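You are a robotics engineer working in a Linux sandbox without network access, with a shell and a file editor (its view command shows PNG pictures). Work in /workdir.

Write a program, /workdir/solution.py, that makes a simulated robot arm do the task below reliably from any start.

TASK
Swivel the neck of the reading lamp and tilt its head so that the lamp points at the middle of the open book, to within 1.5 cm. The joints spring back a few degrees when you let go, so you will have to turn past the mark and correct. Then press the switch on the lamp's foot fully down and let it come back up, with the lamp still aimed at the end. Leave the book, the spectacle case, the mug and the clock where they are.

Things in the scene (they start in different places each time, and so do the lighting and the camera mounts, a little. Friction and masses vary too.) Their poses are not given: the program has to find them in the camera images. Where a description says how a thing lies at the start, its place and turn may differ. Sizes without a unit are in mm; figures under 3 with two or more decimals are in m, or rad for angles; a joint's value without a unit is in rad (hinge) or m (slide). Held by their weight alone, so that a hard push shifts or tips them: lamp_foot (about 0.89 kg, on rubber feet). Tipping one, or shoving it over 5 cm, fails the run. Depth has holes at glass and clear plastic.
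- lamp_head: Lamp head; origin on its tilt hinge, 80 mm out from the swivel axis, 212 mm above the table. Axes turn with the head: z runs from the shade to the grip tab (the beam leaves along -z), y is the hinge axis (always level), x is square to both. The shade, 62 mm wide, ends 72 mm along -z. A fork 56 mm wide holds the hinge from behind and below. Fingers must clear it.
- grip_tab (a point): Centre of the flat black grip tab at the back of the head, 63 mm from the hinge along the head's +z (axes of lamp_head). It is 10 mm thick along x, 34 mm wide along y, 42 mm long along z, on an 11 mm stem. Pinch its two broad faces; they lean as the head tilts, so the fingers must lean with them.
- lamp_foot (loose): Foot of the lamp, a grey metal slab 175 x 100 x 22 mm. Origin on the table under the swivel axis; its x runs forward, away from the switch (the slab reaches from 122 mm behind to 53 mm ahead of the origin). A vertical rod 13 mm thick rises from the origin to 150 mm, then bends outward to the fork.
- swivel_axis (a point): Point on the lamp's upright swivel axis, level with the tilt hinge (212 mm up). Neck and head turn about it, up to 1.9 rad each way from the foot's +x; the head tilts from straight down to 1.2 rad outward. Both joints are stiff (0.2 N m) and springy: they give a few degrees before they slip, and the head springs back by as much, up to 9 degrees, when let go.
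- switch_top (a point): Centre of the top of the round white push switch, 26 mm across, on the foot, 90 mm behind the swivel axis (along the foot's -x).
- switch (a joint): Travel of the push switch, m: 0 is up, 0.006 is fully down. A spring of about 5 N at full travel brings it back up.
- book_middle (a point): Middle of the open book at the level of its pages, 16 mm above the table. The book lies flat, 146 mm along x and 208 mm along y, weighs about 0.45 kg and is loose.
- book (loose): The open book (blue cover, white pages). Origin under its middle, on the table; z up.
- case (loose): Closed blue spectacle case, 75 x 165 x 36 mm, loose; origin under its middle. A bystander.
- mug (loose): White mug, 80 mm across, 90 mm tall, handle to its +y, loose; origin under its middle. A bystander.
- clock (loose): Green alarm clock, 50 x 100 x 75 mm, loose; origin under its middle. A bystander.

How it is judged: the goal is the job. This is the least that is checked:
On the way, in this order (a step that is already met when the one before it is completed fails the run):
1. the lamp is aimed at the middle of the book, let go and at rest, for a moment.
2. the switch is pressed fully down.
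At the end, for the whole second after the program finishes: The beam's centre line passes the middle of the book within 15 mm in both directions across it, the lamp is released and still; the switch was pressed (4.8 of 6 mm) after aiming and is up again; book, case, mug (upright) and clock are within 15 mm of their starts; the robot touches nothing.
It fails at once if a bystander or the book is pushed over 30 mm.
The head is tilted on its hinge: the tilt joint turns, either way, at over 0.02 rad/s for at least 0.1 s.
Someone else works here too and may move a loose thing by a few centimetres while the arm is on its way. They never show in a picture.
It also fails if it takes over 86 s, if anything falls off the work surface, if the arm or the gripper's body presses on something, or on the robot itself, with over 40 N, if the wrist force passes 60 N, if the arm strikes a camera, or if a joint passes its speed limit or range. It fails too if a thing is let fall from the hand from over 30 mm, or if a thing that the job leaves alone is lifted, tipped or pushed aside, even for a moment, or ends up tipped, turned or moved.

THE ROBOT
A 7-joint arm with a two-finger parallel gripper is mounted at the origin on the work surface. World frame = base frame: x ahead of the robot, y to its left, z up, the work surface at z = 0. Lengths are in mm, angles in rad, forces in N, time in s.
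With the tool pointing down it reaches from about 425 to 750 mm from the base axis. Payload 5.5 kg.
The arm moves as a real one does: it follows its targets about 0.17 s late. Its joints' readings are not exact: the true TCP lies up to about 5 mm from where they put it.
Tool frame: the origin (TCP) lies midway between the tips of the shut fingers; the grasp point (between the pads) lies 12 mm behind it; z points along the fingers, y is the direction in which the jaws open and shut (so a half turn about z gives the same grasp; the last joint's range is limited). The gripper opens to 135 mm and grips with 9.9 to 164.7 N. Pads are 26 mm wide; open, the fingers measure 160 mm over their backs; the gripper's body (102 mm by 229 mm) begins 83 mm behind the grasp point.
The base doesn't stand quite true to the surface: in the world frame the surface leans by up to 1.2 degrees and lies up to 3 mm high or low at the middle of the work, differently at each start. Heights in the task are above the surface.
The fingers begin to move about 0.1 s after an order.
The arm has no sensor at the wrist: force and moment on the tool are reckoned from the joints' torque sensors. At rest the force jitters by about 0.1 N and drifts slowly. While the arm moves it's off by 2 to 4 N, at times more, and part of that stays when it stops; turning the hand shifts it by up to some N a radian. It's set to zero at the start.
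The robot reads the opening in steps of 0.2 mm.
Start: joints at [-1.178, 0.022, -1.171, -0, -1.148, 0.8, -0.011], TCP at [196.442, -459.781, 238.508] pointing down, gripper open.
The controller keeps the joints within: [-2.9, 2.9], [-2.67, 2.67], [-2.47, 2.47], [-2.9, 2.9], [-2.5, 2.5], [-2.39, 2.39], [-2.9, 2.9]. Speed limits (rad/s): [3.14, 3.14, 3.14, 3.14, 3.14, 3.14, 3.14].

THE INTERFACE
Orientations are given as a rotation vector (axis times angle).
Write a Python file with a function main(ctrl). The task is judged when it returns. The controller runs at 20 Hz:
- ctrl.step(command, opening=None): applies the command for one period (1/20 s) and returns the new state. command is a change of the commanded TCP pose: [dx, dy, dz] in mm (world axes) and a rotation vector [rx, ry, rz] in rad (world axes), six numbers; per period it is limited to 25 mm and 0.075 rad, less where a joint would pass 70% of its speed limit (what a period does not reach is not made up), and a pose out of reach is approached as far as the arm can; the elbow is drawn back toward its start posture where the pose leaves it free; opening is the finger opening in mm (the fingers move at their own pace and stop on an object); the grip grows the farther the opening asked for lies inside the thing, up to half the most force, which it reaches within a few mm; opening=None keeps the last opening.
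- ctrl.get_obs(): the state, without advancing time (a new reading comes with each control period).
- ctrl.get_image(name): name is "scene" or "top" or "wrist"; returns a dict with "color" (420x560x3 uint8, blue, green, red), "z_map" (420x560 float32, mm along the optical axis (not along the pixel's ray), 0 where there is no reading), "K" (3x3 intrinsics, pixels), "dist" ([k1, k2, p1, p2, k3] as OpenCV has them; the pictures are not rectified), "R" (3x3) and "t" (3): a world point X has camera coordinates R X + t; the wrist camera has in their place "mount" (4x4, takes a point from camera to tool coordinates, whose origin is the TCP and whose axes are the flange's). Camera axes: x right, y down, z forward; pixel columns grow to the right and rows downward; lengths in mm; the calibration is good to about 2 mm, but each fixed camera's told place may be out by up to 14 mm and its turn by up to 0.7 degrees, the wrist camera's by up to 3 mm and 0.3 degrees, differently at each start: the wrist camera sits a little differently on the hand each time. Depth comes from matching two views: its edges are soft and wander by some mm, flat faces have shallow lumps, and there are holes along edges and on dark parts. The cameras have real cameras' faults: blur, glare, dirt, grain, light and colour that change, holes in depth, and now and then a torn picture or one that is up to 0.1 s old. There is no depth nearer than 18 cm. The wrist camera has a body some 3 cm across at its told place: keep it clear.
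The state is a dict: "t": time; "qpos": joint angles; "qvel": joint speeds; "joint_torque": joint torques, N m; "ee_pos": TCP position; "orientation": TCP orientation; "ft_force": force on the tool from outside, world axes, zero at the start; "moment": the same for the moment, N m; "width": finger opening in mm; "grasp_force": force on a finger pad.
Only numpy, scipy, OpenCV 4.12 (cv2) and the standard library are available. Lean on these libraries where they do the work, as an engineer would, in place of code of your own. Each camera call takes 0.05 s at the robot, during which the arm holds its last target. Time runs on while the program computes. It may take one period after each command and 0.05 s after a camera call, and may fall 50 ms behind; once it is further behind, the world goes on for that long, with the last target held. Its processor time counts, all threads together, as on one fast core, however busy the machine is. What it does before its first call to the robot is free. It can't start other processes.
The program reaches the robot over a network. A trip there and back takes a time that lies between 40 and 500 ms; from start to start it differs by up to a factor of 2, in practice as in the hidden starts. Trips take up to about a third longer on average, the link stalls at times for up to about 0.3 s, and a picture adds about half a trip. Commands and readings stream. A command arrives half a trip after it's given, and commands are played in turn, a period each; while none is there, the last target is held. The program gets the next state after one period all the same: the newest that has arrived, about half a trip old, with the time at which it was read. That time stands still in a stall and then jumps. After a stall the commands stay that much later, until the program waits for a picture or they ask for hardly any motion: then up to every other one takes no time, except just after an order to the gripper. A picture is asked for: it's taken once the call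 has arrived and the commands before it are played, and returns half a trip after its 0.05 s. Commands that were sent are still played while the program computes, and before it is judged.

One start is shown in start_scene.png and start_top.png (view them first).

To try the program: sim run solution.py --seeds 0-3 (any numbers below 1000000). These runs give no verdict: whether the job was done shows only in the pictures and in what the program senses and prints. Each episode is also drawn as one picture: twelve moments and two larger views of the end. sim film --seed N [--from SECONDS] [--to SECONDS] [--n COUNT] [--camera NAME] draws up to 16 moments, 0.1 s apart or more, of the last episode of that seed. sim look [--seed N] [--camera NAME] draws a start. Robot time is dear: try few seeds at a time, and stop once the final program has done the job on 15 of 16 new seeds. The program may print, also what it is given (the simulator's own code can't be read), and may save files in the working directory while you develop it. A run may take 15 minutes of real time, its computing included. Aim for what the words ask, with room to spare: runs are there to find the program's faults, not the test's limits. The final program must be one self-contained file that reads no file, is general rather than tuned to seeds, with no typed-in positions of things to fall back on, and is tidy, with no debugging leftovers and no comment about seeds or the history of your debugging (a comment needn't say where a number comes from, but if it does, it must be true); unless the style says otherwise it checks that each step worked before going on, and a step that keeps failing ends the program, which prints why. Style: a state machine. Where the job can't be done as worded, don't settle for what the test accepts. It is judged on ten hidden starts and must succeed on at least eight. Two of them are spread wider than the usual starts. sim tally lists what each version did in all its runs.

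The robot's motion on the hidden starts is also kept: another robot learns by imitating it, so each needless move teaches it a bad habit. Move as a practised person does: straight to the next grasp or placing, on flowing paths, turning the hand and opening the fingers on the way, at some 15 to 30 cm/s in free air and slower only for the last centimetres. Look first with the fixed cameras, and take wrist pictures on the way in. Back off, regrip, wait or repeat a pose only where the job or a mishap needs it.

View /workdir/start_scene.png

View /workdir/start_top.png

```bash
cd /workdir; ls -la; sim --help; sim run --help; sim look --help; sim film --help; nproc; python3 -c "import numpy, scipy, cv2; print(numpy.__version__, scipy.__version__, cv2.__version__)"; python3 -c "import matplotlib"
```

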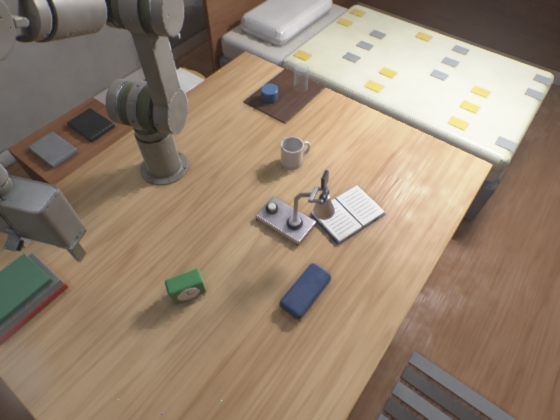

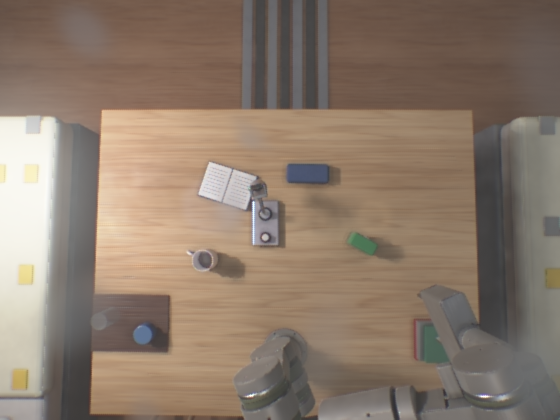

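```text
total 484
drwxr-xr-x  3 agent agent   4096 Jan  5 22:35 .
drwxr-xr-x 23 root  root    4096 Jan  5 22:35 ..
drwxr-xr-x  2 agent agent   4096 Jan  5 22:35 pics
-rw-r--r--  1 agent agent 282164 Jan  1  1970 start_scene.png
-rw-r--r--  1 agent agent 198708 Jan  1  1970 start_top.png
usage: sim [-h] {run,look,film,tally} ...

positional arguments:
  {run,look,film,tally}

options:
  -h, --help            show this help message and exit
usage: sim run [-h] [--seeds SEEDS] [--film] program

positional arguments:
  program

options:
  -h, --help     show this help message and exit
  --seeds SEEDS
  --film
usage: sim look [-h] [--seed SEED] [--camera CAMERA]

options:
  -h, --help       show this help message and exit
  --seed SEED
  --camera CAMERA
usage: sim film [-h] [--seed SEED] [--from START] [--to STOP] [--n N]
                [--camera CAMERA]

options:
  -h, --help       show this help message and exit
  --seed SEED
  --from START
  --to STOP
  --n N
  --camera CAMERA
4
2.3.5 1.16.1 4.12.0
Traceback (most recent call last):
  File "<string>", line 1, in <module>
    import matplotlib
ModuleNotFoundError: No module named 'matplotlib'
```

```bash
cd /workdir; mkdir -p dev data; cat > dev/cap0.py <<'E'
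import numpy as np, pickle, os, time
def main(ctrl):
    d={n:ctrl.get_image(n) for n in ("scene","top","wrist")}
    d['obs']=ctrl.get_obs()
    np.set_printoptions(precision=4,suppress=True)
    for n in ("scene","top","wrist"):
        print(n,{k:v for k,v in d[n].items() if k not in('color','z_map')})
    print(d['obs'])
    tag="%.3f"%d['top']['t'][0]
    pickle.dump(d,open('/workdir/data/s_%s.pkl'%tag,'wb'))
    print(tag)
E
time sim run dev/cap0.py --seeds 0-1; ls data pics; time sim look --seed 2 --camera top; ls pics
```

```text
seed 0: ran (1.91 s)
  peaks (forces smoothed over 0.04 s; joint_speed as a share of its limit): {'wrist_N': 0.03, 'joint_speed': 0.0}
  printed:
    scene {'K': array([[379.9337,   0.    , 279.43  ],
           [  0.    , 379.435 , 208.17  ],
           [  0.    ,   0.    ,   1.    ]]), 'dist': array([-0.0513,  0.063 , -0.0003,  0.0013, -0.0217]), 'R': array([[ 0.8254,  0.5645,  0.0061],
           [ 0.455 , -0.6588, -0.5991],
           [-0.3342,  0.4973, -0.8006]]), 't': array([-439.2758, -115.4194, 1375.0372])}
    top {'K': array([[341.3462,   0.    , 278.5113],
           [  0.    , 340.9262, 211.2325],
           [  0.    ,   0.    ,   1.    ]]), 'dist': array([-0.0535,  0.0622,  0.    ,  0.0009, -0.0204]), 'R': array([[-0.013 , -0.9999, -0.0096],
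           [-0.9963,  0.0138, -0.0843],
           [ 0.0845,  0.0085, -0.9964]]), 't': array([  13.9505,  549.4656, 1273.5129])}
    wrist {'K': array([[429.1875,   0.    , 276.805 ],
           [  0.    , 429.1875, 189.9875],
           [  0.    ,   0.    ,   1.    ]]), 'dist': array([-0.,  0.,  0.,  0.,  0.]), 'mount': array([[  -0.001 ,   -0.9571,   -0.2898,   91.4704],
           [   1.    ,   -0.0012,    0.0006,  -19.3155],
           [  -0.0009,   -0.2898,    0.9571, -193.372 ],
           [   0.    ,    0.    ,    0.    ,    1.    ]])}
    {'t': 0.5583, 'qpos': array([-1.1784,  0.023 , -1.1716,  0.0001, -1.1482,  0.8002, -0.0114]), 'qvel': array([-0.0003, -0.0002,  0.0007, -0.0001, -0.0007,  0.    , -0.0005]), 'joint_torque': array([ -0.2506, -40.0412,  50.9134,  -2.4742,   4.199 ,  -0.0563,
            -0.0172]), 'ee_pos': array([ 196.3452, -459.4383,  237.9629]), 'orientation': array([-1.7302, -2.6209, -0.0012]), 'ft_force': array([-0.0914, -0.0592,  0.0602]), 'moment': array([-0.025 , -0.0053, -0.0004]), 'grasp_force': 0.0, 'width': 135.252}
    13.950
seed 1: ran (1.91 s)
  peaks (forces smoothed over 0.04 s; joint_speed as a share of its limit): {'wrist_N': 0.04, 'joint_speed': 0.0}
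  printed:
    scene {'K': array([[379.9337,   0.    , 279.43  ],
           [  0.    , 379.435 , 208.17  ],
           [  0.    ,   0.    ,   1.    ]]), 'dist': array([-0.0513,  0.063 , -0.0003,  0.0013, -0.0217]), 'R': array([[ 0.8324,  0.5541, -0.0055],
           [ 0.4291, -0.6509, -0.6263],
           [-0.3506,  0.519 , -0.7796]]), 't': array([-454.0189, -104.6911, 1352.1617])}
    top {'K': array([[341.3462,   0.    , 278.5113],
           [  0.    , 340.9262, 211.2325],
           [  0.    ,   0.    ,   1.    ]]), 'dist': array([-0.0535,  0.0622,  0.    ,  0.0009, -0.0204]), 'R': array([[-0.02  , -0.9998, -0.0064],
           [-0.9967,  0.0204, -0.0785],
           [ 0.0787,  0.0048, -0.9969]]), 't': array([  42.4558,  536.6757, 1290.7069])}
    wrist {'K': array([[429.1875,   0.    , 276.805 ],
           [  0.    , 429.1875, 189.9875],
           [  0.    ,   0.    ,   1.    ]]), 'dist': array([-0.,  0.,  0.,  0.,  0.]), 'mount': array([[  -0.001 ,   -0.9571,   -0.2898,   91.4707],
           [   1.    ,   -0.0012,    0.0006,  -19.3175],
           [  -0.0009,   -0.2898,    0.9571, -193.373 ],
           [   0.    ,    0.    ,    0.    ,    1.    ]])}
    {'t': 0.5667, 'qpos': array([-1.1784,  0.023 , -1.1716,  0.0001, -1.1481,  0.8002, -0.0114]), 'qvel': array([-0.0001,  0.0003, -0.0001,  0.0001, -0.0005, -0.0013,  0.0004]), 'joint_torque': array([  0.6029, -40.1239,  39.6551,  -1.7211,   6.7074,  -0.0786,
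            -0.0636]), 'ee_pos': array([ 196.337 , -459.4444,  237.9618]), 'orientation': array([-1.7303, -2.6209, -0.0012]), 'ft_force': array([ 0.0223,  0.0385, -0.0071]), 'moment': array([ 0.0045, -0.0018,  0.0024]), 'grasp_force': 0.0, 'width': 135.252}
    42.456
2 run
data:
s_13.950.pkl
s_42.456.pkl

pics:
picture: /workdir/pics/look_1.png
look_1.png

real	0m7.227s
user	0m0.048s
sys	0m0.000s

real	0m3.113s
user	0m0.036s
sys	0m0.013s
```

```bash
cd /workdir; cat > dev/cap0.py <<'E'
import numpy as np, pickle
def main(ctrl):
    d={n:ctrl.get_image(n) for n in ("scene","top","wrist")}
    d['obs']=ctrl.get_obs()
    tag="%.3f"%d['top']['t'][0]
    pickle.dump(d,open('/workdir/data/s_%s.pkl'%tag,'wb'))
    print("TAG",tag)
E
sim run dev/cap0.py --seeds 2-11 > dev/o.txt; python3 - <<'E'
import re,os
s=open('dev/o.txt').read()
for a,b in re.findall(r'seed (\d+):.*?TAG (\S+)',s,re.S): os.rename(f'data/s_{b}.pkl',f'data/f{a}.pkl')
os.rename('data/s_13.950.pkl','data/f0.pkl');os.rename('data/s_42.456.pkl','data/f1.pkl')
import pickle,cv2,numpy as np
for cam in('top','scene'):
  ims=[pickle.load(open(f'data/f{i}.pkl','rb'))[cam]['color'] for i in range(12)]
  if cam=='top': ims=[cv2.resize(i[90:330,120:440],None,fx=1.5,fy=1.5,interpolation=cv2.INTER_CUBIC) for i in ims]
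  else: ims=[cv2.resize(i[100:340,120:440],None,fx=1.5,fy=1.5,interpolation=cv2.INTER_CUBIC) for i in ims]
  cv2.imwrite(f'pics/all_{cam}.png',np.vstack([np.hstack(ims[i:i+4]) for i in (0,4,8)]))
E
```

View /workdir/pics/all_top.png

View /workdir/pics/all_scene.png

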